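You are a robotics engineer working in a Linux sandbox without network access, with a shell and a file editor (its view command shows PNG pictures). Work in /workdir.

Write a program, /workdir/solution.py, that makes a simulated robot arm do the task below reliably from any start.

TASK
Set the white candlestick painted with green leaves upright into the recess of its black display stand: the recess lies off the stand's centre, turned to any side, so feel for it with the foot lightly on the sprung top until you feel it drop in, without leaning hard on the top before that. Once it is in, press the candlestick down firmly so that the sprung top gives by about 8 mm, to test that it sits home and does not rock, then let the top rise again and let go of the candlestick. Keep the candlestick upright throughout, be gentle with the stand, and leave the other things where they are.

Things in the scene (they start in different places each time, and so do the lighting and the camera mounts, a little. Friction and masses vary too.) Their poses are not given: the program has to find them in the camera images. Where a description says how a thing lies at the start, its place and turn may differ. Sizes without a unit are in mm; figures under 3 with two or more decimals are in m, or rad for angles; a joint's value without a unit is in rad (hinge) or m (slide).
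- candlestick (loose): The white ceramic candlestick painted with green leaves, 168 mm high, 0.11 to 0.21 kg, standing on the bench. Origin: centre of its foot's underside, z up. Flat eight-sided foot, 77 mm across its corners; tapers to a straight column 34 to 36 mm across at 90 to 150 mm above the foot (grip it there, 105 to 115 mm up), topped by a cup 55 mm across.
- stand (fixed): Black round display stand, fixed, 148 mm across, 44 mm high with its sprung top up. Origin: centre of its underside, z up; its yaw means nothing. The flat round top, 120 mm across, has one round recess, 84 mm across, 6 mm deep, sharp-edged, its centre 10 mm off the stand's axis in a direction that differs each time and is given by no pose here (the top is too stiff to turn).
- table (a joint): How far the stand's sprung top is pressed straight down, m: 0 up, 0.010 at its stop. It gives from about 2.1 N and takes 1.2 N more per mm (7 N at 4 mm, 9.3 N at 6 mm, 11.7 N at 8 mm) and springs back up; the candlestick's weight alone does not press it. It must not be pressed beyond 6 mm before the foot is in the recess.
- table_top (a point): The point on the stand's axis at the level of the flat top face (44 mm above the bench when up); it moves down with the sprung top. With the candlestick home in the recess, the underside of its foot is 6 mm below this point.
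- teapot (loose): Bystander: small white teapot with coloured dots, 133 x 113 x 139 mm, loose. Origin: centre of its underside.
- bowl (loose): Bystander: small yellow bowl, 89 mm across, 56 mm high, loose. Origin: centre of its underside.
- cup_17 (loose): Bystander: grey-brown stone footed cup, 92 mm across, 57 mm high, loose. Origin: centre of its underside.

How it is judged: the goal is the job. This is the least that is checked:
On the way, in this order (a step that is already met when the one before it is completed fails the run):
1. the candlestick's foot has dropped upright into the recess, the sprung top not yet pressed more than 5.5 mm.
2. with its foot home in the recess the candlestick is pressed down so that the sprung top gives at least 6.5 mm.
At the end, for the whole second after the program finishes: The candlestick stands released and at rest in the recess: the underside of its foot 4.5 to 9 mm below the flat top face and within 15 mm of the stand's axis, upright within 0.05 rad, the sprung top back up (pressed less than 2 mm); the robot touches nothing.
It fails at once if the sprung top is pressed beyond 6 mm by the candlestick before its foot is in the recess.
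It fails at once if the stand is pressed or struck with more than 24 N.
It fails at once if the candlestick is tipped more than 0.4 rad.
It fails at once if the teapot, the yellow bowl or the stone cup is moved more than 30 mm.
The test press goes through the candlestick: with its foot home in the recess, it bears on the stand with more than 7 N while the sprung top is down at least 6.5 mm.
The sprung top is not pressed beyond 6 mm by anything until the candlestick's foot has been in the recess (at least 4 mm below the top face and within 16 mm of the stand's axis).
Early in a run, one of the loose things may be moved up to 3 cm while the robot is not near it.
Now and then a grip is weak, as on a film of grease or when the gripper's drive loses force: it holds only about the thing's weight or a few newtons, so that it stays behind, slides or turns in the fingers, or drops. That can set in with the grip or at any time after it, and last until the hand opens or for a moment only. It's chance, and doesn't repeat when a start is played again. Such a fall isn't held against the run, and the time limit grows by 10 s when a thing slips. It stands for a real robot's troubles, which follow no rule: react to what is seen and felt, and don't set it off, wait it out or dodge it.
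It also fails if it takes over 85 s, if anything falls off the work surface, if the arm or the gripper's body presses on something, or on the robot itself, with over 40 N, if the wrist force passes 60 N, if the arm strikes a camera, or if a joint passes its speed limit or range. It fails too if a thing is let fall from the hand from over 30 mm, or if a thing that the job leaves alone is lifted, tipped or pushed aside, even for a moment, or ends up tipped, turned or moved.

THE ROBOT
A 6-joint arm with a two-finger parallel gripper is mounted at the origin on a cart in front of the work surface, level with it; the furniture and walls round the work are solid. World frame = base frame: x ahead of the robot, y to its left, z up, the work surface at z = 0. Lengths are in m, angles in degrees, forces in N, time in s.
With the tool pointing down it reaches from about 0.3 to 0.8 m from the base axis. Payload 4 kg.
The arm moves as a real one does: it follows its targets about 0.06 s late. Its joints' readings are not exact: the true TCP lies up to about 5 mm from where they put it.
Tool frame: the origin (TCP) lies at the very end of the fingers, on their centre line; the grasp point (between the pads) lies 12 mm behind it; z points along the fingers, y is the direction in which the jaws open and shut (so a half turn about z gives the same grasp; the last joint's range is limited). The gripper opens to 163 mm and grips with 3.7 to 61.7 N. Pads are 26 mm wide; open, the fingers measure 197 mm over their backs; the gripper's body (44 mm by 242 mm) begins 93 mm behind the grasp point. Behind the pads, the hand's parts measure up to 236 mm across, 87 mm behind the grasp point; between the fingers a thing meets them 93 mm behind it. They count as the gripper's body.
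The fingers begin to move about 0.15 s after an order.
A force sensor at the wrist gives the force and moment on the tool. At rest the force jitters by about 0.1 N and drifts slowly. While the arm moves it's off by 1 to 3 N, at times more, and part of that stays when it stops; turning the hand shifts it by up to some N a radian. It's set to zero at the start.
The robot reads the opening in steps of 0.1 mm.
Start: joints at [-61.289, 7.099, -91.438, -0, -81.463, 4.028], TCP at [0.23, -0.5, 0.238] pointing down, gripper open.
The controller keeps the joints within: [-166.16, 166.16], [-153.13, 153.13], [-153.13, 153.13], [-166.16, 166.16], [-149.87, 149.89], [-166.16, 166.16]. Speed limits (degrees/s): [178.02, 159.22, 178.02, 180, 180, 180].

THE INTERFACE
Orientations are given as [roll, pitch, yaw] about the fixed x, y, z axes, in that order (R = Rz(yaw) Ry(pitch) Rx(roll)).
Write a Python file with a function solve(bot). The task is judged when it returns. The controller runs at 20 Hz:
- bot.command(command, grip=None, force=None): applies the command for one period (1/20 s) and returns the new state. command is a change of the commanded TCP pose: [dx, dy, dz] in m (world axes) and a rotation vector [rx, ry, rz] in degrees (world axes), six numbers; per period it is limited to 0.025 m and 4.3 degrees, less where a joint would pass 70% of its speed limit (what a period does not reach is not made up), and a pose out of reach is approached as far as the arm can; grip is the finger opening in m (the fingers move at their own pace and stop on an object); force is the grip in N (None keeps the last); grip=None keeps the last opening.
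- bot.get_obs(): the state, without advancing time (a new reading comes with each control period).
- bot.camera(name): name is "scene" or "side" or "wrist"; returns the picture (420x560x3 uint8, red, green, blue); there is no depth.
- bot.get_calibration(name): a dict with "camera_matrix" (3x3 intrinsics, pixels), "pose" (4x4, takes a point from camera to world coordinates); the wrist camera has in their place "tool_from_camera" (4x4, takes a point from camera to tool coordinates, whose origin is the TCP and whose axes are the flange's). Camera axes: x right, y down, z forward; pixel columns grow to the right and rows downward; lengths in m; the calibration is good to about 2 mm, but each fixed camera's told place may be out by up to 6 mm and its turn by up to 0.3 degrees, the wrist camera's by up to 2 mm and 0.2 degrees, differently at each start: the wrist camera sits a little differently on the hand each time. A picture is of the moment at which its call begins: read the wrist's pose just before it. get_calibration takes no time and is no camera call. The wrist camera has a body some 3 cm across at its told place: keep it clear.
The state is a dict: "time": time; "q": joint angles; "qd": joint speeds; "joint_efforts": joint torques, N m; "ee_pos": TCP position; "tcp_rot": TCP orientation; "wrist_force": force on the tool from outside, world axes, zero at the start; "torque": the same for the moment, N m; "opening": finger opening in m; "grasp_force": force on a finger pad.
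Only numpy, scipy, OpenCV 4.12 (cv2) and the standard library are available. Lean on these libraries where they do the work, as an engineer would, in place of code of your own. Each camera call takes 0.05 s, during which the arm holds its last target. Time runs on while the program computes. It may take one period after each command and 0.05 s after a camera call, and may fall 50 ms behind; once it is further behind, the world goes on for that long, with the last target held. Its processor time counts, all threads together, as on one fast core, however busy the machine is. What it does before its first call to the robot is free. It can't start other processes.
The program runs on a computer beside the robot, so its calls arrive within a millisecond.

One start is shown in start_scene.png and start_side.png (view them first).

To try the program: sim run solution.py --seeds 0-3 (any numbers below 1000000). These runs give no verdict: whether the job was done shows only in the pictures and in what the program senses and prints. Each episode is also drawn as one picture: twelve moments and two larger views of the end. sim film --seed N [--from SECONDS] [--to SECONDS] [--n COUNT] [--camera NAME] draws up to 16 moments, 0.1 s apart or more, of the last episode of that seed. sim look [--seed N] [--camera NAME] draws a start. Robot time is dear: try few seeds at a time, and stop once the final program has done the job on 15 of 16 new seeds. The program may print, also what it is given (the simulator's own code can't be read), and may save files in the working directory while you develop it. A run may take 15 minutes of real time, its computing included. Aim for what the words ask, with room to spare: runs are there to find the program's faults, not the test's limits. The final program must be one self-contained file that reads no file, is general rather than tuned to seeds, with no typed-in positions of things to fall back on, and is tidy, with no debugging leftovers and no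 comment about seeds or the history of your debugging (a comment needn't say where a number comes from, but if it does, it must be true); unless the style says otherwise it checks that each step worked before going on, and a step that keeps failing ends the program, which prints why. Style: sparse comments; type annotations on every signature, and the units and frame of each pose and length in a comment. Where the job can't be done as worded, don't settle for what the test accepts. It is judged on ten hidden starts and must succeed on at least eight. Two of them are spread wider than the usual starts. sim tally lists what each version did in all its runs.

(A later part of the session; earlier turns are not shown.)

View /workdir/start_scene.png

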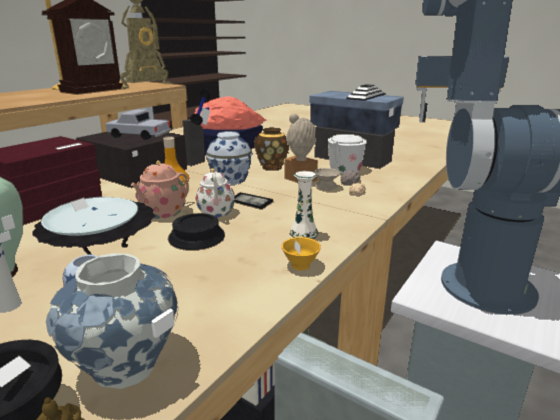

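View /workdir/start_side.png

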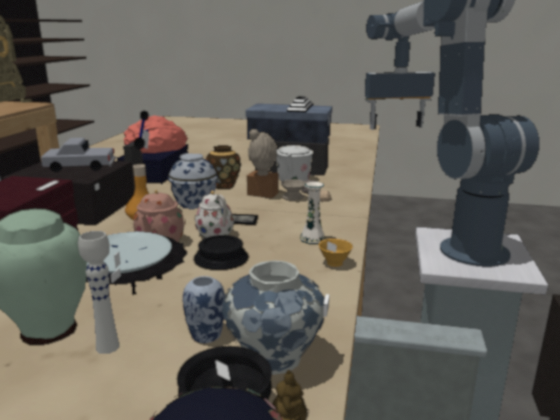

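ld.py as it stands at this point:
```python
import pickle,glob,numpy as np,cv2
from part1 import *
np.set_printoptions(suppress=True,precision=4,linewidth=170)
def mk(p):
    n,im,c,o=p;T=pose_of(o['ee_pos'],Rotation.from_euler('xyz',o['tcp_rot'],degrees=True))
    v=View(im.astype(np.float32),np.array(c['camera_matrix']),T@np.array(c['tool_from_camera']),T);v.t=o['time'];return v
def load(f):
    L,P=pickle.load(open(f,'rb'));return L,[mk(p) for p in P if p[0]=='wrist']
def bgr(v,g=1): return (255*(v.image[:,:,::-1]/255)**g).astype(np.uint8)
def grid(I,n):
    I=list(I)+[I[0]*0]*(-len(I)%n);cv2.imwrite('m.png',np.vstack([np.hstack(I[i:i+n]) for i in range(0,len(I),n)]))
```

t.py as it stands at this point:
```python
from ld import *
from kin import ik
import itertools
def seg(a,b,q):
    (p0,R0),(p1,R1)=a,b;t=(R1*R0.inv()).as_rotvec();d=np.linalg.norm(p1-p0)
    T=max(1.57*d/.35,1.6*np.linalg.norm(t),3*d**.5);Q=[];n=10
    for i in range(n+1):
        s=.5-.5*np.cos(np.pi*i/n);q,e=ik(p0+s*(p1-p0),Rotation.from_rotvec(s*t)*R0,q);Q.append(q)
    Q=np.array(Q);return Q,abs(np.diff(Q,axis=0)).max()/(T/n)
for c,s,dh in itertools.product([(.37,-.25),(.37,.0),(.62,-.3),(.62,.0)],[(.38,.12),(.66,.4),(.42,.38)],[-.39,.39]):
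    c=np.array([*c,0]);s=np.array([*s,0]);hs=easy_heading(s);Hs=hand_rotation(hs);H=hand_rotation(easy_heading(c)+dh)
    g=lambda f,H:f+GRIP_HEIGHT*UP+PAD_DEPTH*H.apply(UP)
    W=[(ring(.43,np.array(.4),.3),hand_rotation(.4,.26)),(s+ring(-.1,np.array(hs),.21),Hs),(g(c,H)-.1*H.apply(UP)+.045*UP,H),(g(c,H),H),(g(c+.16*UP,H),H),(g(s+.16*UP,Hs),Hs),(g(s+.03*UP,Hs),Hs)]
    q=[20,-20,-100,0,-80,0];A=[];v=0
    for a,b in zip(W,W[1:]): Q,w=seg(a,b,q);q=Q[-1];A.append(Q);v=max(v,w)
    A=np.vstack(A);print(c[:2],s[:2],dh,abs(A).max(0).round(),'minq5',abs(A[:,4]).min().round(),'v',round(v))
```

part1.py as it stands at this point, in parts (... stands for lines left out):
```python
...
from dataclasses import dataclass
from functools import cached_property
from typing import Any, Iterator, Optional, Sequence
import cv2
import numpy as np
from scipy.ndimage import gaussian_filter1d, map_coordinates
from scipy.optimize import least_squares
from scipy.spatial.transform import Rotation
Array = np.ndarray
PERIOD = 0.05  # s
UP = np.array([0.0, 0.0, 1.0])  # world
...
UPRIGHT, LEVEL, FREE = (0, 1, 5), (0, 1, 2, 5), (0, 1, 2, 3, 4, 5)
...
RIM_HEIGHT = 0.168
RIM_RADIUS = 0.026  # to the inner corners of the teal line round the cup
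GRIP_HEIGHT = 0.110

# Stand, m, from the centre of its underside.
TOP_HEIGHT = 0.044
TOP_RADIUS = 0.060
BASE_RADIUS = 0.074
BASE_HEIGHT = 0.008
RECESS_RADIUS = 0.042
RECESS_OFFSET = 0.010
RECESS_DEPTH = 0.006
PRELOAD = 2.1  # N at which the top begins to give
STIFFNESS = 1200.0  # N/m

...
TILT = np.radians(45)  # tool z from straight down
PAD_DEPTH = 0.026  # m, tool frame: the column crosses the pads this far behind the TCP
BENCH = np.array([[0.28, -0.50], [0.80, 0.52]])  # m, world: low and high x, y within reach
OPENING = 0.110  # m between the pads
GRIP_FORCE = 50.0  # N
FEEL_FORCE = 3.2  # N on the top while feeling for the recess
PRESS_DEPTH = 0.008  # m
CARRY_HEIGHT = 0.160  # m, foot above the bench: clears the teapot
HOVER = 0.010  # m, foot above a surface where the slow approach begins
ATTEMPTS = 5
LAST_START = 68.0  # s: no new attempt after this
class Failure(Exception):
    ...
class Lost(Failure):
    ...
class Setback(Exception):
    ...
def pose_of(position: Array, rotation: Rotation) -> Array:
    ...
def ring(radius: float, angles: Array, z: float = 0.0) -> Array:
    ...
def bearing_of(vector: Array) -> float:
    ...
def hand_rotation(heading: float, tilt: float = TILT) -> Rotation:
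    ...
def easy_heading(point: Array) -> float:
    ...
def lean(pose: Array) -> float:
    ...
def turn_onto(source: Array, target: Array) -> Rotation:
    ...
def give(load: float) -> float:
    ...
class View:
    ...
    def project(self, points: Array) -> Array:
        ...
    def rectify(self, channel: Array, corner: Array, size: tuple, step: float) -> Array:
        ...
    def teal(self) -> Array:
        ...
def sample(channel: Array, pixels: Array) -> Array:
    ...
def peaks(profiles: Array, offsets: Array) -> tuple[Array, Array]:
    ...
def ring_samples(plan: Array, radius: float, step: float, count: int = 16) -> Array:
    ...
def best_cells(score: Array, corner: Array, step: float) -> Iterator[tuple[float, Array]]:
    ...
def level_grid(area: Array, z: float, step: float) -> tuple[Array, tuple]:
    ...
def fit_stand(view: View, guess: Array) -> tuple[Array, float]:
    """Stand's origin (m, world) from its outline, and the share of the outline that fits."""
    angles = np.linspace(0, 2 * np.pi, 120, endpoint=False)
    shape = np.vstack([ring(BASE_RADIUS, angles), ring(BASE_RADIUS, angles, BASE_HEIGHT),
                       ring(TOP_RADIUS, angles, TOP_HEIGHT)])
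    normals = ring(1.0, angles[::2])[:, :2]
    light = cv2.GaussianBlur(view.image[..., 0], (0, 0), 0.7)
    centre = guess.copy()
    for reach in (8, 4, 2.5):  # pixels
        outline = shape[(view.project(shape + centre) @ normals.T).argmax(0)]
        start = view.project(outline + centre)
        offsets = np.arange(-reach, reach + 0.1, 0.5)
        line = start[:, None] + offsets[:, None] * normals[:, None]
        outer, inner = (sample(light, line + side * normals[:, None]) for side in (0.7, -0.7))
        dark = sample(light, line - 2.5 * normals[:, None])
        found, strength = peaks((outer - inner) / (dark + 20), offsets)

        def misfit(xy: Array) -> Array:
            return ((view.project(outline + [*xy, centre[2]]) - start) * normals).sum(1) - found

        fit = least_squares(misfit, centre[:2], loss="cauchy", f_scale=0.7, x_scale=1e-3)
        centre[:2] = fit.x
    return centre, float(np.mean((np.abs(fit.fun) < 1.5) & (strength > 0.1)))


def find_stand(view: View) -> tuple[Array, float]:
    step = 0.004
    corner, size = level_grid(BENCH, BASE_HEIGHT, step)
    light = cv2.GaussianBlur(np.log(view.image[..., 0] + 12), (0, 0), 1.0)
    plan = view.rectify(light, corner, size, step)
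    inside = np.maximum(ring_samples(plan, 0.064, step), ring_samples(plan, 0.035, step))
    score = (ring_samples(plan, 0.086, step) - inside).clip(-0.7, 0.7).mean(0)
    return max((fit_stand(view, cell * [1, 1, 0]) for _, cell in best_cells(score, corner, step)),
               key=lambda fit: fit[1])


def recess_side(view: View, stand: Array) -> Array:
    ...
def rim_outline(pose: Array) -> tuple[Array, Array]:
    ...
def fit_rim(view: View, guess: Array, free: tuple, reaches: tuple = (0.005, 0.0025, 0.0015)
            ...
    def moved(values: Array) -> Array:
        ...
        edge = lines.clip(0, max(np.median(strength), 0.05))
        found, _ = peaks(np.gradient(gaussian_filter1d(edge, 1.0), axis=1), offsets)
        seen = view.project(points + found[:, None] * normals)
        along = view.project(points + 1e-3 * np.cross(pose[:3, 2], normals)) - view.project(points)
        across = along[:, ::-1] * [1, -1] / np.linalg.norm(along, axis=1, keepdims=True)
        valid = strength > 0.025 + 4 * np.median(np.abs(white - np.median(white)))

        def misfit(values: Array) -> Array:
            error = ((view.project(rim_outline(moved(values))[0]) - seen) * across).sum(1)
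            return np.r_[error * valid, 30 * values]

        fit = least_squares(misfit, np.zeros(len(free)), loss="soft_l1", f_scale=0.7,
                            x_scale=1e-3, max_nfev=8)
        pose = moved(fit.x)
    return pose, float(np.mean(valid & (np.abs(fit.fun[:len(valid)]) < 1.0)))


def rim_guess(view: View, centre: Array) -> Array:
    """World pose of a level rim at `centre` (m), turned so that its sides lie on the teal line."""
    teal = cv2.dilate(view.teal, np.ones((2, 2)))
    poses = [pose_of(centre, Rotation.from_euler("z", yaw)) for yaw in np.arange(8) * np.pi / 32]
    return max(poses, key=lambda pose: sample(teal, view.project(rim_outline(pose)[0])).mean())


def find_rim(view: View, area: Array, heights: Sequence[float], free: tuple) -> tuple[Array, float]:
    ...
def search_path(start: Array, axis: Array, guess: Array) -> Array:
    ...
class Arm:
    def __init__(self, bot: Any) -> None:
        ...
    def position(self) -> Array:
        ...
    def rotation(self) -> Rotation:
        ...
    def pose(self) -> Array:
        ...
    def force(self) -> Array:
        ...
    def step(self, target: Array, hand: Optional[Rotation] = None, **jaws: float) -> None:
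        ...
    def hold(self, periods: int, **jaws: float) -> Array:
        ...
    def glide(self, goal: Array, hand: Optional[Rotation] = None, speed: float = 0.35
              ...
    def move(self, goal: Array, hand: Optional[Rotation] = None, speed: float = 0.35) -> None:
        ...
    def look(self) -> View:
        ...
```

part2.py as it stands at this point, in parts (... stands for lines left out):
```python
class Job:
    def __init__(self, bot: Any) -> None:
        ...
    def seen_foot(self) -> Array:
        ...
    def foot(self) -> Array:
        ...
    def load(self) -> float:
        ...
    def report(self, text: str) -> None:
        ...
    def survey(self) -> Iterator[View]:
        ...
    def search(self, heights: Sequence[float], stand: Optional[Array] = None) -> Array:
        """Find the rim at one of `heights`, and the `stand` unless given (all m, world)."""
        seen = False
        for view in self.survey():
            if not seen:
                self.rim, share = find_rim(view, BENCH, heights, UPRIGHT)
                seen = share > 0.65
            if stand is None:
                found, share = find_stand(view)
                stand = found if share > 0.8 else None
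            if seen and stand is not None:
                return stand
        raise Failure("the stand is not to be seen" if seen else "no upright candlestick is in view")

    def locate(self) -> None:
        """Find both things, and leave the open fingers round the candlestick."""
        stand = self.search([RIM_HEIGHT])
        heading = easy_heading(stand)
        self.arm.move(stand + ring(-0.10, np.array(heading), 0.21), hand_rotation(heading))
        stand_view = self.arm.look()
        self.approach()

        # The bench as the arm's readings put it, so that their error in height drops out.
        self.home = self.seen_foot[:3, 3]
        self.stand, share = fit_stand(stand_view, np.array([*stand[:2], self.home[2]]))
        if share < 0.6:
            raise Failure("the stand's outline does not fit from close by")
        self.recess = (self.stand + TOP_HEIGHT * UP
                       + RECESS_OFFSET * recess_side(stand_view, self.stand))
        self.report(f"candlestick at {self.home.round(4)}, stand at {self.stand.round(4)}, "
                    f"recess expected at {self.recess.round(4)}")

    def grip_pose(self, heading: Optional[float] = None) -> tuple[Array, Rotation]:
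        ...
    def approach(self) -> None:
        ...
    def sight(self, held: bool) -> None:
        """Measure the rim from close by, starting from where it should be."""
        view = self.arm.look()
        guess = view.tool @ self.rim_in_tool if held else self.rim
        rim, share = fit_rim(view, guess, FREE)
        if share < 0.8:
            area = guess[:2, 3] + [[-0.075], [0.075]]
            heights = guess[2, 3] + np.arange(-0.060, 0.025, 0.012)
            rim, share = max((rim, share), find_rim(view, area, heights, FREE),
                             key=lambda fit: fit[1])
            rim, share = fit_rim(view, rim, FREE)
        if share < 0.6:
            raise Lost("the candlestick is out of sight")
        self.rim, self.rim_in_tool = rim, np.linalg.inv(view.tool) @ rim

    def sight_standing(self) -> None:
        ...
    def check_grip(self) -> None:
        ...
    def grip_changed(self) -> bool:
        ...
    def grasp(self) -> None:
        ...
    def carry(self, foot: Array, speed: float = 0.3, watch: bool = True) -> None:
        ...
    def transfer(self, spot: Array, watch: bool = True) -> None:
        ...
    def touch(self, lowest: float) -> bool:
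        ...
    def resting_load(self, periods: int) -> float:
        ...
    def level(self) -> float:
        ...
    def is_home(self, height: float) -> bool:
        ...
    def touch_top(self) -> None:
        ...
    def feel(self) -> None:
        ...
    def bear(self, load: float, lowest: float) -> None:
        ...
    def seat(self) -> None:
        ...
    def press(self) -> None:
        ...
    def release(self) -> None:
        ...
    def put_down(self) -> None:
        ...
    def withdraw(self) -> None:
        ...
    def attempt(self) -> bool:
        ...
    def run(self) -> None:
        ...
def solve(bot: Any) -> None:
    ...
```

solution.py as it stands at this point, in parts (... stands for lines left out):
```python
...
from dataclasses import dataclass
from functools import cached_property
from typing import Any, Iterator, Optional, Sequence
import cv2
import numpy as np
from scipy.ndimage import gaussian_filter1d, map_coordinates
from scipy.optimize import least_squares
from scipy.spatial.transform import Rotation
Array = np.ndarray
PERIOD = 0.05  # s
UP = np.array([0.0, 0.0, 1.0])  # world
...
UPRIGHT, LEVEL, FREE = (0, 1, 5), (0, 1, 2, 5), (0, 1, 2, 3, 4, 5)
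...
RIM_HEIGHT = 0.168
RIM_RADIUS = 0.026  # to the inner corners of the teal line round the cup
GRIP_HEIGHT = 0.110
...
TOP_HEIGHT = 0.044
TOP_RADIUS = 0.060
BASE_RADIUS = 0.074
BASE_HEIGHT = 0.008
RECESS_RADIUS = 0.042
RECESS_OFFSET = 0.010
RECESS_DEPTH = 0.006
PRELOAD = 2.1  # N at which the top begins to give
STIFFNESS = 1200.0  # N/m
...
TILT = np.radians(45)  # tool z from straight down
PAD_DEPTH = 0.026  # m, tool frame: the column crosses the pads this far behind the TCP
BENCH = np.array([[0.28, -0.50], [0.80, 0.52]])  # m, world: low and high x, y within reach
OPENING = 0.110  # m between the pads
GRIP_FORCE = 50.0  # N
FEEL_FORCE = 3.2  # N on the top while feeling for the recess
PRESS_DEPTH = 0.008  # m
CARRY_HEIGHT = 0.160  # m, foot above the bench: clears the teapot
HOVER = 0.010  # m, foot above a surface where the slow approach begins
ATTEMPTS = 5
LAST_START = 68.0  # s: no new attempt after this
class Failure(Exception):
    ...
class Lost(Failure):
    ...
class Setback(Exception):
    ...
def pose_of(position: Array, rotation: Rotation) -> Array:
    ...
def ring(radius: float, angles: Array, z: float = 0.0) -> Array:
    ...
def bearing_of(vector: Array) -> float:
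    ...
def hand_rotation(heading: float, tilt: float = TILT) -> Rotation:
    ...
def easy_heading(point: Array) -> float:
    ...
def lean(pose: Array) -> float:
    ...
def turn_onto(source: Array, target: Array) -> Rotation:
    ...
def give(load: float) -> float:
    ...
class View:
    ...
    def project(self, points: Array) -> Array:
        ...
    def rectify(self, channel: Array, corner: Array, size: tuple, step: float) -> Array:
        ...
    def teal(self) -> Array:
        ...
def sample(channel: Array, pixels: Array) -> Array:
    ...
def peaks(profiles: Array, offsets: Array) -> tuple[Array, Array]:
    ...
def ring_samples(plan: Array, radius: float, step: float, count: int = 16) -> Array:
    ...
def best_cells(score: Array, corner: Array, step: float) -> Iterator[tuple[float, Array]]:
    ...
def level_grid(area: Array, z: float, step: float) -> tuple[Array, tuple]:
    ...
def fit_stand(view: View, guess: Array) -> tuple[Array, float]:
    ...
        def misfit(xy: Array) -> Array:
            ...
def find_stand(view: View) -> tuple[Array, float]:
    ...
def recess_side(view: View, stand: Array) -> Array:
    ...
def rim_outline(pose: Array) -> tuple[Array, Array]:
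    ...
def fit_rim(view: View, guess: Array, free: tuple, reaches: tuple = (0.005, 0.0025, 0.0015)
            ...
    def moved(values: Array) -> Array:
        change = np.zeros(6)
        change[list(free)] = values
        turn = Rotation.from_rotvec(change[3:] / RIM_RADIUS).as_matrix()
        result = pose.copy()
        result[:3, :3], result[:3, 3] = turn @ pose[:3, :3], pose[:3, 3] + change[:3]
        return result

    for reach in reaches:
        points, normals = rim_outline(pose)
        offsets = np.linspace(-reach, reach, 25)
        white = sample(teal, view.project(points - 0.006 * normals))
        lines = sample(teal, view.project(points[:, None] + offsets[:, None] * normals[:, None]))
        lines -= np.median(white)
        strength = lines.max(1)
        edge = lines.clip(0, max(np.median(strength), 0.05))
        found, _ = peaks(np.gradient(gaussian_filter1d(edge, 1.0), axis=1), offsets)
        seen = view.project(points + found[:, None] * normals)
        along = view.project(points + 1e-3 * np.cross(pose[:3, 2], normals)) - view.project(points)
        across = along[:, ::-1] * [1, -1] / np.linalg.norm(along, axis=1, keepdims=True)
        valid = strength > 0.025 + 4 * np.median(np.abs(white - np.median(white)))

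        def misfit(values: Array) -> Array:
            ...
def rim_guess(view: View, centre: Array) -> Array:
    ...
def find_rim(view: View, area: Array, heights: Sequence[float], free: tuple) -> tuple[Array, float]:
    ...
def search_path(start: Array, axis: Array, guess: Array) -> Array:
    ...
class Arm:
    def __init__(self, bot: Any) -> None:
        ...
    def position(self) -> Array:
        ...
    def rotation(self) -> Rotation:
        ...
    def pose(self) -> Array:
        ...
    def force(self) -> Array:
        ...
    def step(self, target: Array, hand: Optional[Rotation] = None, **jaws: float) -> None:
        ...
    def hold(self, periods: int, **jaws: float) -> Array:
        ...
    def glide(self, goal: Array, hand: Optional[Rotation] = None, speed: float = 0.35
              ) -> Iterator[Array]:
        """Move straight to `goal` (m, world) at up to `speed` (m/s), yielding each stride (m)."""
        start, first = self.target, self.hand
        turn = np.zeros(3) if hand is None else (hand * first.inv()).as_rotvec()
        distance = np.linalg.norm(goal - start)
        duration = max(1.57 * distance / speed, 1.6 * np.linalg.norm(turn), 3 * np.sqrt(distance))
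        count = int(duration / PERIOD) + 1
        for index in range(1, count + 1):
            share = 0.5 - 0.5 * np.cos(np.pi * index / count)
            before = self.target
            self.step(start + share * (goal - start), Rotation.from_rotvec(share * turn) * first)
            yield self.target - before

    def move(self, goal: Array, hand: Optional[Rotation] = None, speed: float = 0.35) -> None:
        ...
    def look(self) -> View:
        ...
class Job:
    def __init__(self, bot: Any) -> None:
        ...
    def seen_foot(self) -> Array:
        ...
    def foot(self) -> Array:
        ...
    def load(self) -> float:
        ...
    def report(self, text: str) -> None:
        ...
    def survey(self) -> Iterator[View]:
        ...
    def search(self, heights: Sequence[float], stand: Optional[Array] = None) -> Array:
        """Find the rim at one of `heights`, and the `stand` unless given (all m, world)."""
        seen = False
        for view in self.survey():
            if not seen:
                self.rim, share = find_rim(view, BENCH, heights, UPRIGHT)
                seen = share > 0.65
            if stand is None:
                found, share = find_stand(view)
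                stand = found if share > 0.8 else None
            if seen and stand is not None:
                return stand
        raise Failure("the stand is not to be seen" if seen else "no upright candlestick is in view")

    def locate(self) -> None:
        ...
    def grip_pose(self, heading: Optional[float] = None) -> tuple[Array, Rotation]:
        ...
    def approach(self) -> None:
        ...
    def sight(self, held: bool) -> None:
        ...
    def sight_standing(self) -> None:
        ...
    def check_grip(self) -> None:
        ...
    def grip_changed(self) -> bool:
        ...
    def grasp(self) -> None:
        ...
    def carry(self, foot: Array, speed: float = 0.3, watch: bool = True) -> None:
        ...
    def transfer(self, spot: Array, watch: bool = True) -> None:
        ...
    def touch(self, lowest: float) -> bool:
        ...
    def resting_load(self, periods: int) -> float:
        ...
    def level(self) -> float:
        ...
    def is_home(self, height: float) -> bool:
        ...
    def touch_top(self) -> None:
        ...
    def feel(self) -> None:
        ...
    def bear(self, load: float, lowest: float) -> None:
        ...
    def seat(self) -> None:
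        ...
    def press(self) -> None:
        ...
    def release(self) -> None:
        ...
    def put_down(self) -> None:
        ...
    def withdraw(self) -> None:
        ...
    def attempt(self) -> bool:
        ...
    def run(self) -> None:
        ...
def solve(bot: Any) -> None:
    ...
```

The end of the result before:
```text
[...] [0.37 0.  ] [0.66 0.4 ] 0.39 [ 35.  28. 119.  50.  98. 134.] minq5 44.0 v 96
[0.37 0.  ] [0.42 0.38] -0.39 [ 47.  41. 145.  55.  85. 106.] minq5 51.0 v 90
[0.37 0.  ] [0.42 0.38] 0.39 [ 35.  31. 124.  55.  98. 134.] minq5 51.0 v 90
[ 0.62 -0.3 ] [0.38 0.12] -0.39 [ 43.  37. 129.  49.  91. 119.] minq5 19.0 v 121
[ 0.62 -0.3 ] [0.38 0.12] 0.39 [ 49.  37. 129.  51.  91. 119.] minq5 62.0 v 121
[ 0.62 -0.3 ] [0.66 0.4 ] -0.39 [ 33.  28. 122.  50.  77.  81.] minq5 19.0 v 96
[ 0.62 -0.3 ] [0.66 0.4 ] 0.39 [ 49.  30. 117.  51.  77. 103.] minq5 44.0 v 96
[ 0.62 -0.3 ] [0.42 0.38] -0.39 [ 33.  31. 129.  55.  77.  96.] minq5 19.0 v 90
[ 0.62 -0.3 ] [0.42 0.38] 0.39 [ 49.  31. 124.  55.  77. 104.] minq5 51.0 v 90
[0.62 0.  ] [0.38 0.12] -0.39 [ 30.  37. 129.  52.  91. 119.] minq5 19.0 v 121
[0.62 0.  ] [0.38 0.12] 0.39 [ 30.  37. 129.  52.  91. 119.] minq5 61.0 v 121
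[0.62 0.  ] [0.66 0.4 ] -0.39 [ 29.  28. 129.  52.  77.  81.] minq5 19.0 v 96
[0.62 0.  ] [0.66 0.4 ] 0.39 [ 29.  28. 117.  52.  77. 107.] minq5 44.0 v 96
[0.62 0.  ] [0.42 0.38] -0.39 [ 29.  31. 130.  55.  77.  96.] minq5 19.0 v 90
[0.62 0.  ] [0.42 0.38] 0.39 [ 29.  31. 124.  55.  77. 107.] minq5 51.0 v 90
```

```bash
cd /workdir; sed -i 's/1.6 \* np.linalg.norm(turn)/2 * np.linalg.norm(turn)/' part1.py; cat part1.py part2.py > solution.py
cat > inj.py <<'E'
MODE='@'
if MODE=='side':
    _rs=recess_side
    def recess_side(v,s): return -_rs(v,s)
_c=_Rec.command
def _cmd(s,c,**k):
    o=s.b.get_obs()
    st=getattr(s,'st',0)
    if st==0 and o['grasp_force']>30:
        if MODE=='air' and o['ee_pos'][2]>.24 and o['ee_pos'][1]>.0: st=1
        if MODE=='press':
            if len(s.log)>15 and o['wrist_force'][2]-s.log[-15]['wrist_force'][2]>6.5: st=1
        if st==1: s.w=o['opening'];print('inject',o['time'])
    if st==1:
        if k.get('grip',0)>.05: st=2
        else: k=dict(grip=s.w+.002,force=3.7)
    s.st=st
    return _c(s,c,**k)
_Rec.command=_cmd
E
i=9; for m in side air press; do (cat solution.py rec.py; sed "s/@/$m/" inj.py) > dev_$m.py; sim run dev_$m.py --seeds $i; i=$((i+1)); done
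```

```text
seed 9: ran (43.67 s, 0.17 s of it while the program computed)
  peaks (forces smoothed over 0.04 s; joint_speed as a share of its limit): {'wrist_N': 9.81, 'joint_speed': 0.44}
  printed:
     12.0 s  candlestick at [ 0.4673 -0.1997  0.0007], stand at [0.5339 0.3535 0.0007], recess expected at [0.5251 0.3582 0.0447]
     36.0 s  foot dropped 6.0 mm at [0.543  0.3497 0.0369]
     38.0 s  pressed 7.8 mm with 11.4 N, lean 0.001 rad
     42.4 s  the candlestick stands in the recess
    /workdir/d/r_921980514.pkl
seed 9 drawn, picture: /workdir/pics/film_12_9.png
1 run
seed 10: ran (11.09 s, 0.09 s of it while the program computed)
  peaks (forces smoothed over 0.04 s; joint_speed as a share of its limit): {'wrist_N': 0.8, 'joint_speed': 0.25}
  printed:
    Stopped: the stand is not to be seen
    /workdir/d/r_921982121.pkl
seed 10 drawn, picture: /workdir/pics/film_13_10.png
1 run
seed 11: ran (11.27 s, 0.27 s of it while the program computed)
  peaks (forces smoothed over 0.04 s; joint_speed as a share of its limit): {'wrist_N': 0.81, 'joint_speed': 0.25}
  printed:
    Stopped: the stand is not to be seen
    /workdir/d/r_921983746.pkl
seed 11 drawn, picture: /workdir/pics/film_14_11.png
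1 run
```

```bash
cd /workdir; cat > t.py <<'E'
from ld import *
I=[]
for f in ['d/r_921982121.pkl','d/r_921983746.pkl']:
  L,V=load(f)
  for v in V:
    s,q=find_stand(v);print(s,q);im=bgr(v).copy()
    a=np.linspace(0,6.28,30)
    for p in v.project(np.vstack([ring(.074,a),ring(.06,a,.044)])+s): cv2.circle(im,tuple(int(round(x)) for x in p),0,(0,0,255),-1)
    I.append(im)
grid([I[i] for i in (1,2,3,6,7,8)],3)
E
python3 t.py
```

View /workdir/m.png

```text
[0.4744 0.2331 0.    ] 0.65
[0.4758 0.2321 0.    ] 0.7
[0.4771 0.2316 0.    ] 0.65
[0.475  0.2322 0.    ] 0.6833333333333333
[ 0.3598 -0.401   0.    ] 0.26666666666666666
[0.5749 0.332  0.    ] 0.5833333333333334
[0.5735 0.3282 0.    ] 0.7166666666666667
[0.5773 0.3299 0.    ] 0.65
[0.5727 0.3277 0.    ] 0.6333333333333333
[0.5875 0.3307 0.    ] 0.25
```

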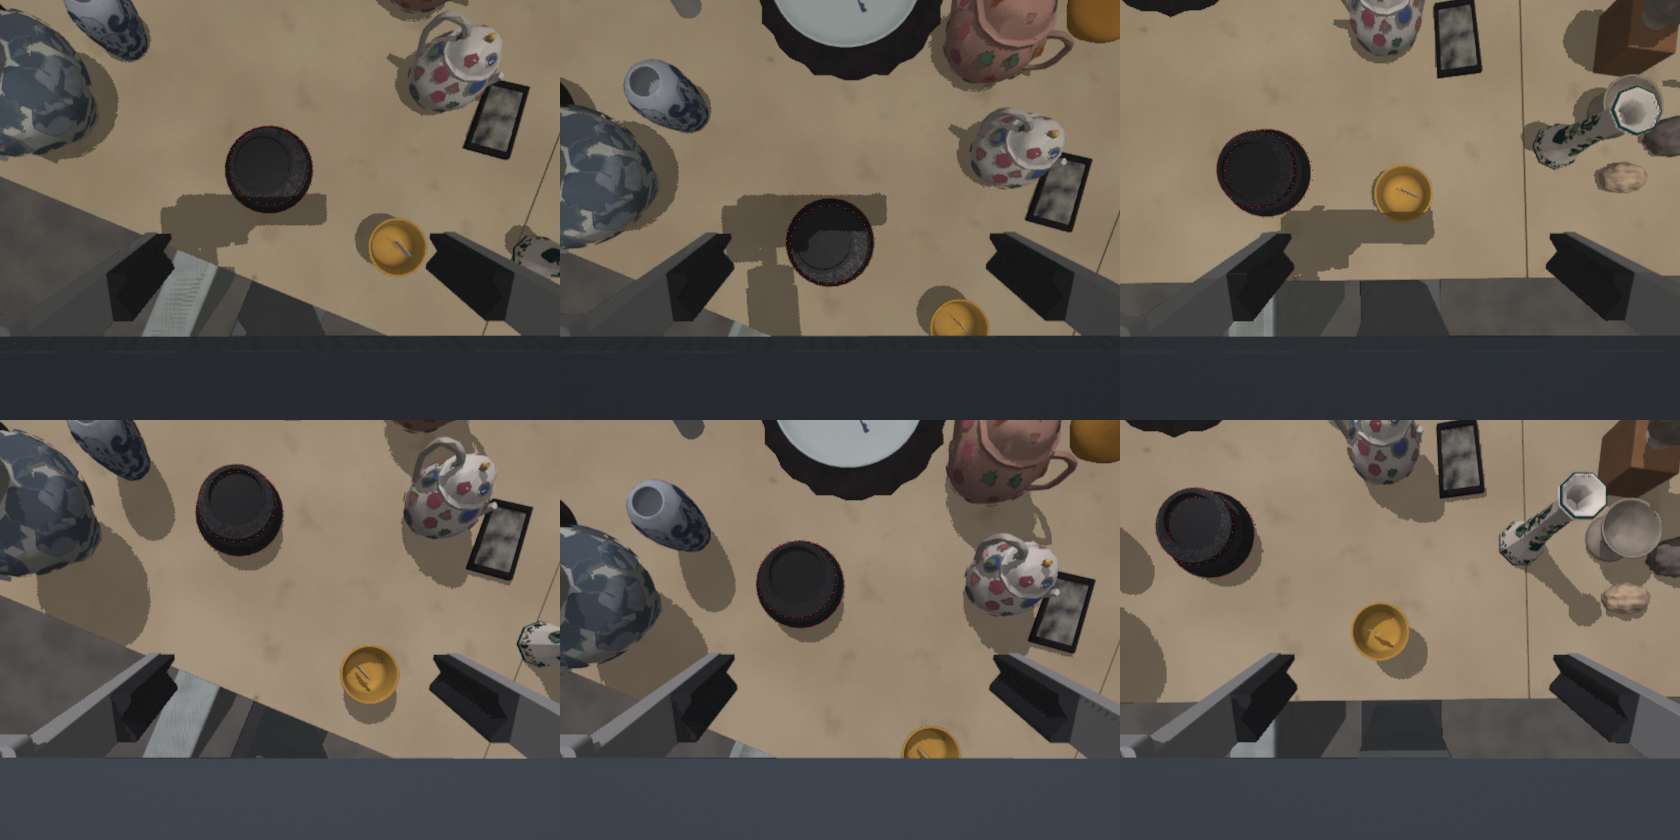

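```bash
cd /workdir; cat > t.py <<'E'
from ld import *
import part1
def edges(view,c):
    angles = np.linspace(0, 2 * np.pi, 120, endpoint=False)
    shape = np.vstack([ring(BASE_RADIUS, angles), ring(BASE_RADIUS, angles, BASE_HEIGHT),ring(TOP_RADIUS, angles, TOP_HEIGHT)])
    n = ring(1.0, angles[::2])[:, :2]
    light = cv2.GaussianBlur(view.image[..., 0], (0, 0), 0.7)
    px=view.project(shape + c);st=px[(px@n.T).argmax(0)]
    off=np.arange(-4,4.1,.5);line=st[:,None]+off[:,None]*n[:,None]
    o,i=(sample(light,line+s*n[:,None]) for s in(.7,-.7));d=sample(light,line-2.5*n[:,None])
    return peaks((o-i)/(d+20),off)[0],st,n
D=[];I=[]
for f in sorted(glob.glob('d/r_*')):
  L,V=load(f)
  for v in V[:3]:
    s,q=find_stand(v)
    if q>.55 and s[1]>0:
        e,st,n=edges(v,s);print(f[-9:],round(q,2),e[::3].round(1))
        if '2121' in f or '3746' in f:
            c=st.mean(0).astype(int);x,y=max(c[0]-60,0),max(c[1]-60,0);im=cv2.resize(bgr(v,.6)[y:y+120,x:x+120],None,fx=4,fy=4,interpolation=cv2.INTER_NEAREST)
            for p in st: cv2.circle(im,tuple(int(t) for t in (p-[x,y]+.5)*4),1,(0,0,255),-1)
            I.append(im)
grid(I,3)
E
python3 t.py
```

View /workdir/m.png

```text
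08137.pkl 0.58 [-0.   0.1 -0.3  0.1 -0.2 -0.3  4.  -2.1  4.  -0.8 -3.5 -4.   3.4 -3.4  2.9 -1.2 -0.6 -0.4 -0.4 -0.1]
08137.pkl 0.98 [-1.2 -1.  -1.2 -1.4 -1.2 -1.4 -1.3 -1.1 -0.7 -0.6 -0.6 -0.4 -0.4 -0.4 -0.3 -0.4 -0.5 -0.6 -1.2 -1.2]
08137.pkl 1.0 [-1.1 -0.6 -0.6 -0.3 -0.2 -0.6 -0.1  0.  -0.6 -0.2 -0.7 -1.2 -1.  -1.  -1.2 -1.2 -1.3 -1.1 -1.2 -1.3]
39163.pkl 0.78 [-0.8 -1.1 -1.4 -1.4 -1.6 -1.6 -1.5 -1.6 -1.4 -1.2 -0.9 -0.8 -0.4 -0.2 -0.4 -0.3 -0.3 -0.3 -0.4 -0.5]
39163.pkl 0.98 [-1.4 -1.5 -1.2 -0.4 -1.2 -0.8 -0.9 -0.6 -0.2 -0.5 -0.4 -0.4 -0.5 -0.4 -0.7 -0.7 -1.  -0.8 -0.9 -1. ]
39517.pkl 0.88 [-1.5 -1.7 -1.6 -1.2 -1.2 -0.8 -1.1 -0.6 -0.4 -0.5 -0.1 -0.4 -0.2 -0.5 -0.5 -0.7 -0.6 -0.7 -1.2 -1.4]
39517.pkl 0.95 [-0.9 -1.  -1.1 -1.2 -1.5 -1.5 -1.1 -1.3 -0.8 -0.5 -0.7 -0.6 -0.6 -0.3 -0.4 -0.3 -0.4 -0.2 -0.6 -0.9]
39517.pkl 1.0 [-0.9 -1.  -1.1 -1.1 -1.2 -1.1 -1.  -0.9 -0.8 -0.5 -0.6 -0.5 -0.6 -0.4 -0.4 -0.4 -0.3 -0.6 -0.5 -0.8]
54687.pkl 1.0 [-1.  -1.2 -0.9 -1.1 -0.8 -0.7 -0.8 -0.5 -0.5 -0.4 -0.4 -0.4 -0.2 -0.6 -1.  -0.8 -0.7 -0.8 -0.9 -1.2]
54687.pkl 1.0 [-0.9 -0.6 -0.1 -0.5 -0.5 -0.  -0.5 -0.1 -0.3 -0.3 -0.6 -0.9 -0.9 -1.1 -1.  -1.2 -1.2 -1.  -1.  -1.1]
54687.pkl 1.0 [-0.5 -0.5 -0.6 -0.2 -0.3 -0.2 -0.4 -0.2 -0.2 -0.7 -0.5 -0.6 -0.4 -0.6 -0.7 -0.9 -0.9 -1.  -0.9 -0.4]
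55134.pkl 0.72 [-0.2 -0.4 -0.4 -0.8 -0.9 -1.2 -1.7 -1.6 -2.  -1.8 -1.8 -1.8 -1.5 -1.3 -1.  -0.6 -0.5 -0.2 -0.2 -0.1]
55134.pkl 0.83 [-1.5 -1.4 -1.1 -1.2 -0.9 -0.8 -0.7 -0.2 -0.4 -0.2 -0.4 -0.5 -0.5 -0.8 -1.  -1.2 -1.5 -1.4 -1.7 -1.6]
55502.pkl 0.73 [-1.2 -3.8 -0.2 -1.6  3.7 -1.5 -1.1 -1.  -0.7 -0.3 -0.3 -0.2 -0.1  0.  -0.2 -0.1 -0.3 -0.5 -0.5 -1. ]
55502.pkl 1.0 [-1.2 -1.1 -1.1 -0.9 -0.6 -0.8 -0.3 -0.5 -0.5 -0.5 -0.5 -0.5 -0.5 -0.5 -0.6 -1.  -0.7 -1.1 -1.2 -1.2]
55502.pkl 1.0 [-0.9 -0.4 -0.4 -0.2 -0.3 -0.3 -0.4 -0.1 -0.3 -0.4 -0.6 -1.2 -0.9 -0.7 -1.  -0.9 -1.  -1.  -0.7 -0.9]
56502.pkl 0.63 [ 3.  -4.  -1.8  3.5 -3.1 -0.  -4.  -1.  -0.6 -0.4 -0.   0.2  0.4  0.1 -0.2  0.  -0.5 -0.9 -1.3 -1.6]
56502.pkl 0.78 [-1.9 -1.5 -1.6 -1.3 -1.  -0.9 -0.7 -0.5 -0.4 -0.1 -0.2 -0.4 -0.5 -0.6 -0.8 -1.1 -1.1 -1.5 -1.5 -1.8]
56502.pkl 0.82 [-0.4 -0.4 -0.5 -0.5 -0.6 -1.  -1.1 -1.6 -1.6 -1.7 -1.8 -1.5 -1.4 -1.5 -1.  -0.7 -0.5 -0.4 -0.2 -0.3]
58837.pkl 0.57 [ 0.3  0.2 -0.  -1.7 -0.4 -0.8 -0.8  3.4 -4.   4.  -3.5  2.7 -4.   2.  -1.9 -1.  -0.8 -0.3 -0.2 -0.2]
58837.pkl 0.92 [-0.3 -0.6 -0.4 -1.1 -1.1 -1.3 -1.5 -1.2 -1.6 -1.8 -1.5 -1.3 -1.2 -0.7 -0.6 -0.2 -0.6 -0.2 -0.5 -0.4]
58837.pkl 1.0 [-1.1 -0.5 -0.1 -0.  -0.4  0.  -0.5 -0.3 -0.3 -0.2 -0.8 -1.2 -1.3 -1.  -1.1 -1.2 -1.1 -1.2 -1.  -1.1]
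59169.pkl 0.72 [-0.   0.  -0.2 -0.2 -0.4 -0.8 -1.2 -1.3  2.2  0.3 -3.5 -0.7  4.  -1.7 -1.5 -1.3 -0.5 -0.4 -0.  -0.2]
59169.pkl 0.88 [-1.5 -1.4 -1.5 -1.2 -1.4 -1.1 -1.  -0.7 -0.4 -0.4 -0.4 -0.2 -0.3 -0.1 -0.5 -0.6 -0.9 -1.1 -1.4 -1.6]
59169.pkl 1.0 [-1.  -0.8 -0.1 -0.  -0.4  0.1 -0.1 -0.3 -0.2 -0.2 -0.8 -1.  -1.1 -1.1 -1.2 -1.2 -1.2 -1.2 -1.1 -1.1]
80514.pkl 1.0 [-0.6 -0.9 -0.9 -0.8 -0.8 -0.8 -0.5 -0.6 -0.8 -1.  -0.7 -0.4 -0.7 -0.4 -0.5 -0.5 -0.5 -0.8 -0.8 -0.6]
80514.pkl 1.0 [-0.7 -0.4 -0.1 -0.6 -0.2 -0.1 -0.3 -0.4 -0.5 -0.5 -0.7 -1.  -1.  -0.8 -0.8 -0.6 -0.6 -0.6 -0.5 -0.7]
82121.pkl 0.65 [-2.5 -4.  -1.9  2.3 -3.8 -3.8 -1.3 -1.1 -0.7 -0.4 -0.2  0.3  0.1  0.2 -0.2  0.1 -0.4 -1.  -1.4 -1.7]
82121.pkl 0.7 [-2.1 -1.5 -1.5 -1.3 -1.  -0.8 -0.3 -0.2 -0.2 -0.2 -0.3 -0.3 -0.7 -0.6 -1.1 -1.4 -1.5 -1.9 -1.7 -2. ]
82121.pkl 0.65 [-2.1 -2.  -2.  -1.8 -1.3 -1.3 -0.6 -0.6 -0.4 -0.2 -0.1 -0.1 -0.4 -0.3 -0.9 -1.1 -1.2 -1.5 -1.7 -1.9]
83746.pkl 0.58 [ 0.  -0.2 -0.3 -0.5 -0.5 -1.   4.  -1.7  4.   2.7 -3.5 -0.2 -0.5 -1.4  4.  -1.5 -0.8 -0.2  0.3 -0. ]
83746.pkl 0.72 [-1.  -1.5 -2.  -2.2 -2.4 -2.1 -2.1 -1.4 -0.9 -1.2 -0.9 -0.4 -0.3 -0.2  0.1 -0.3 -0.1 -0.4 -1.  -1.3]
83746.pkl 0.65 [-0.6 -0.4 -0.5 -0.2 -0.3 -0.1 -0.3 -0.2 -0.8 -1.3 -1.1 -1.6 -1.9 -1.9 -2.2 -1.9 -1.9 -1.7 -1.4 -1.2]
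```

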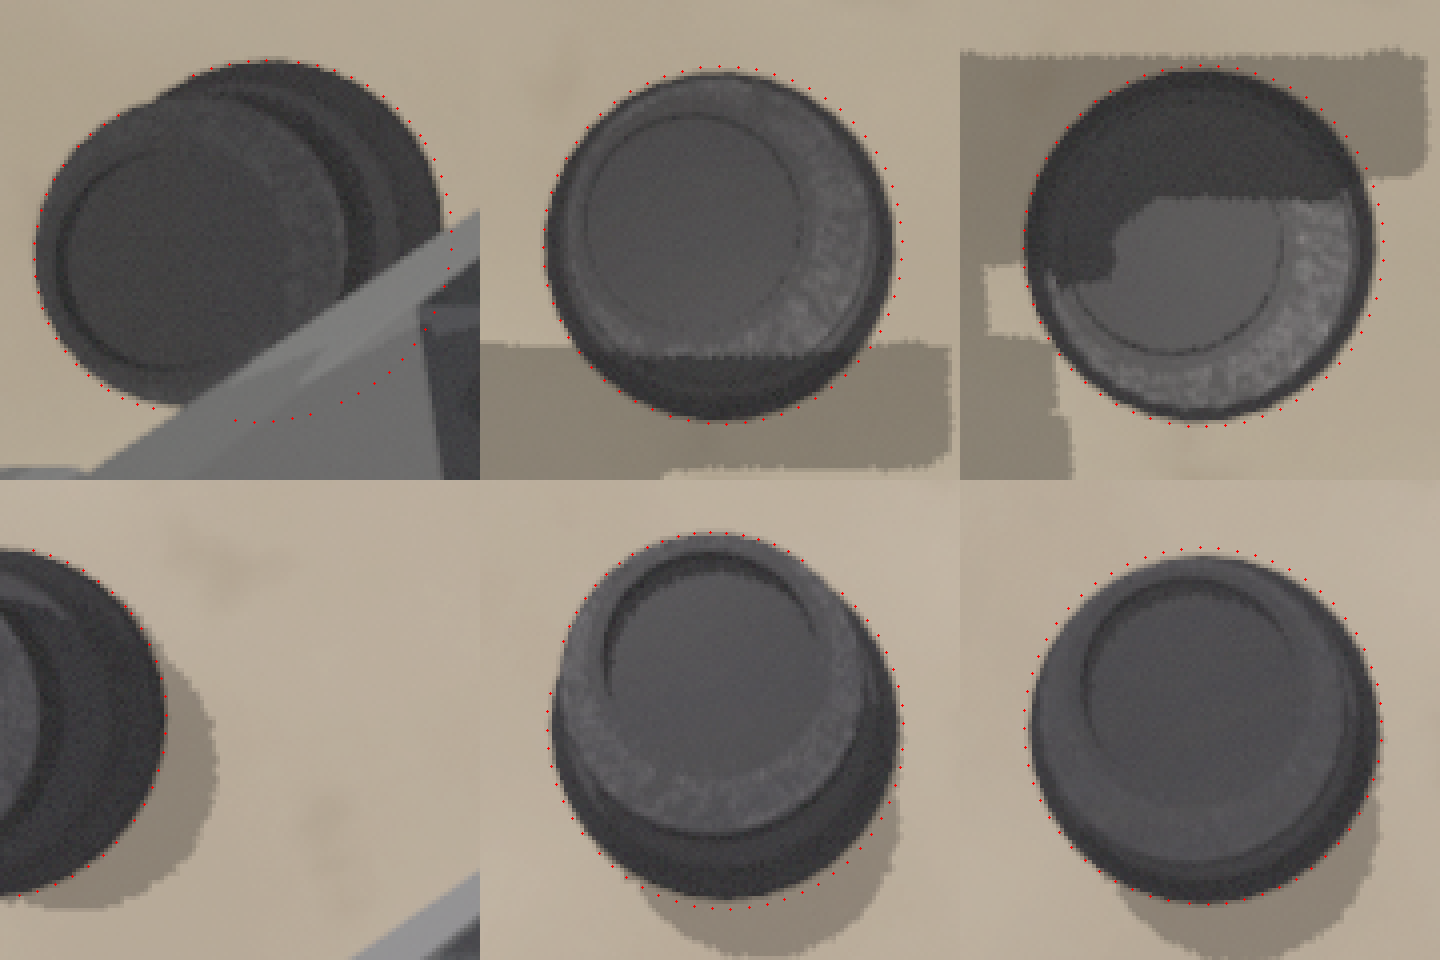

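```bash
cd /workdir; python3 - <<'E'
s=open('part1.py').read()
a=s.index("        def misfit(xy");b=s.index("def find_stand")
s=s[:a]+'''        def misfit(values: Array) -> Array:
            x, y, margin = values  # m, m, pixels by which blur shrinks the dark outline
            error = ((view.project(outline + [x, y, centre[2]]) - start) * normals).sum(1)
            return error - margin - found

        fit = least_squares(misfit, [*centre[:2], 0.5], loss="cauchy", f_scale=0.7,
                            x_scale=[1e-3, 1e-3, 1], bounds=([-2, -2, -1], [2, 2, 2]))
        centre[:2] = fit.x[:2]
    return centre, float(np.mean((np.abs(fit.fun) < 1.0) & (strength > 0.1)))


'''+s[b:]
s=s.replace("BASE_HEIGHT = 0.008","BASE_HEIGHT = 0.003  # of its widest part").replace("(8, 4, 2.5)","(8, 4, 3)")
open('part1.py','w').write(s)
s=open('part2.py').read()
s=s.replace("stand = found if share > 0.8 else None","stand = found if share > 0.7 else None").replace('''        if share < 0.6:
            raise Failure("the stand's''','''        if share < 0.5:
            raise Failure("the stand's''')
open('part2.py','w').write(s)
E
cat > t.py <<'E'
from ld import *
import sys
for f in sorted(glob.glob('d/r_*'))[int(sys.argv[1]):]:
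  L,V=load(f);o=f[-9:-4]
  for v in V[:4]:
    s,q=find_stand(v);r,p=find_rim(v,BENCH,[RIM_HEIGHT],UPRIGHT);o+=f' | S{(s[:2]*1e3).round().astype(int)}{q:.2f} R{(r[:2,3]*1e2).round().astype(int)}{p:.2f}'
  print(o)
E
python3 t.py 0
```

```text
08137 | S[588 321]0.57 R[49 -6]1.00 | S[588 319]1.00 R[49 -6]0.88 | S[593 318]1.00 R[72 46]0.42 | S[592 320]1.00 R[50 -8]1.00
39163 | S[430 188]0.42 R[ 48 -13]0.88 | S[430 187]1.00 R[ 49 -12]0.88 | S[431 187]1.00 R[39 31]0.31 | S[434 189]1.00 R[66 40]0.42
39517 | S[607 232]1.00 R[ 52 -15]1.00 | S[606 230]1.00 R[ 49 -11]0.42 | S[608 230]1.00 R[39 31]0.29 | S[606 231]1.00 R[ 54 -16]0.96
54687 | S[524 197]1.00 R[ 46 -11]1.00 | S[527 195]1.00 R[ 30 -30]0.00 | S[527 197]1.00 R[ 48 -12]1.00 | S[527 196]1.00 R[ 48 -12]0.73
55134 | S[ 711 -371]0.18 R[55 -4]1.00 | S[460 224]1.00 R[57 -5]0.69 | S[461 223]1.00 R[40 30]0.35 | S[463 225]1.00 R[67 41]0.42
55502 | S[476 236]0.75 R[ 52 -26]1.00 | S[477 234]1.00 R[35 46]0.42 | S[481 234]1.00 R[68 42]0.42 | S[733  84]0.30 R[ 55 -27]0.88
56502 | S[474 203]0.67 R[47 -2]1.00 | S[474 204]1.00 R[35 46]0.31 | S[474 203]1.00 R[46 12]0.60 | S[476 206]1.00 R[67 40]0.42
58837 | S[497 279]0.62 R[51 -1]1.00 | S[497 277]1.00 R[51 -1]1.00 | S[501 277]1.00 R[69 44]0.40 | S[501 278]1.00 R[50 -2]0.98
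59169 | S[541 247]0.78 R[ 47 -12]1.00 | S[540 246]1.00 R[ 48 -12]0.54 | S[543 246]1.00 R[70 44]0.40 | S[544 247]1.00 R[ 48 -12]0.60
80514 | S[530 353]0.55 R[ 45 -21]1.00 | S[531 352]1.00 R[43 10]0.35 | S[534 353]1.00 R[ 31 -15]0.00 | S[535 356]0.60 R[ 47 -20]0.92
82121 | S[476 234]0.75 R[ 51 -23]1.00 | S[475 234]1.00 R[38 -3]0.38 | S[476 233]1.00 R[40 30]0.31 | S[475 234]1.00 R[ 52 -25]1.00
83746 | S[574 329]0.55 R[ 57 -22]1.00 | S[575 329]1.00 R[ 49 -12]0.35 | S[576 329]1.00 R[60  7]0.42 | S[574 329]1.00 R[ 56 -19]0.98
```

```bash
cd /workdir; python3 - <<'E'
s=open('part1.py').read()
s=s.replace('''        valid = strength > 0.025 + 4 * np.median(np.abs(white - np.median(white)))
''','''        noise = np.median(np.abs(white - np.median(white)))
        valid = (strength > 0.025 + 4 * noise) & (white > -0.5)  # the cup is plain white inside
''')
open('part1.py','w').write(s)
E
sed -i 's/seen = share > 0.65/seen = share > 0.7/' part2.py; python3 t.py 6 | head -2; cat part1.py part2.py > solution.py
i=10; for m in air press; do (cat solution.py rec.py; sed "s/@/$m/" inj.py) > dev_$m.py; sim run dev_$m.py --seeds $i; i=$((i+1)); done
```

```text
56502 | S[474 203]0.67 R[47 -2]1.00 | S[474 204]1.00 R[35 46]0.31 | S[474 203]1.00 R[40 31]0.38 | S[476 206]1.00 R[67 40]0.42
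58837 | S[497 279]0.62 R[51 -1]1.00 | S[497 277]1.00 R[51 -1]1.00 | S[501 277]1.00 R[69 44]0.40 | S[501 278]1.00 R[50 -2]0.98
seed 10: ran (42.18 s, 0.23 s of it while the program computed)
  peaks (forces smoothed over 0.04 s; joint_speed as a share of its limit): {'wrist_N': 9.43, 'joint_speed': 0.43}
  printed:
     11.0 s  candlestick at [ 0.5194 -0.2549 -0.0008], stand at [ 0.4779  0.2332 -0.0008], recess expected at [0.4768 0.2431 0.0432]
     12.7 s  the candlestick slipped 3.4 mm and 0.02 rad: putting it down for a fresh grip
    inject 22.3417
     22.8 s  the grip changed on the way: putting it down for a fresh grip
     34.7 s  foot dropped 5.5 mm at [0.4769 0.243  0.0374]
     36.7 s  pressed 8.0 mm with 11.5 N, lean 0.014 rad
     40.9 s  the candlestick stands in the recess
    /workdir/d/r_921997202.pkl
seed 10 drawn, picture: /workdir/pics/film_15_10.png
1 run
seed 11: ran (33.17 s, 0.07 s of it while the program computed)
  peaks (forces smoothed over 0.04 s; joint_speed as a share of its limit): {'wrist_N': 10.05, 'joint_speed': 0.46}
  printed:
     11.9 s  candlestick at [ 0.5599 -0.1945 -0.0013], stand at [ 0.5802  0.3309 -0.0013], recess expected at [0.5898 0.3337 0.0427]
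     25.3 s  foot dropped 6.2 mm at [0.5869 0.3331 0.0356]
     27.4 s  pressed 7.7 mm with 11.5 N, lean 0.004 rad
     31.9 s  the candlestick stands in the recess
    /workdir/d/r_922002537.pkl
seed 11 drawn, picture: /workdir/pics/film_16_11.png
1 run
```

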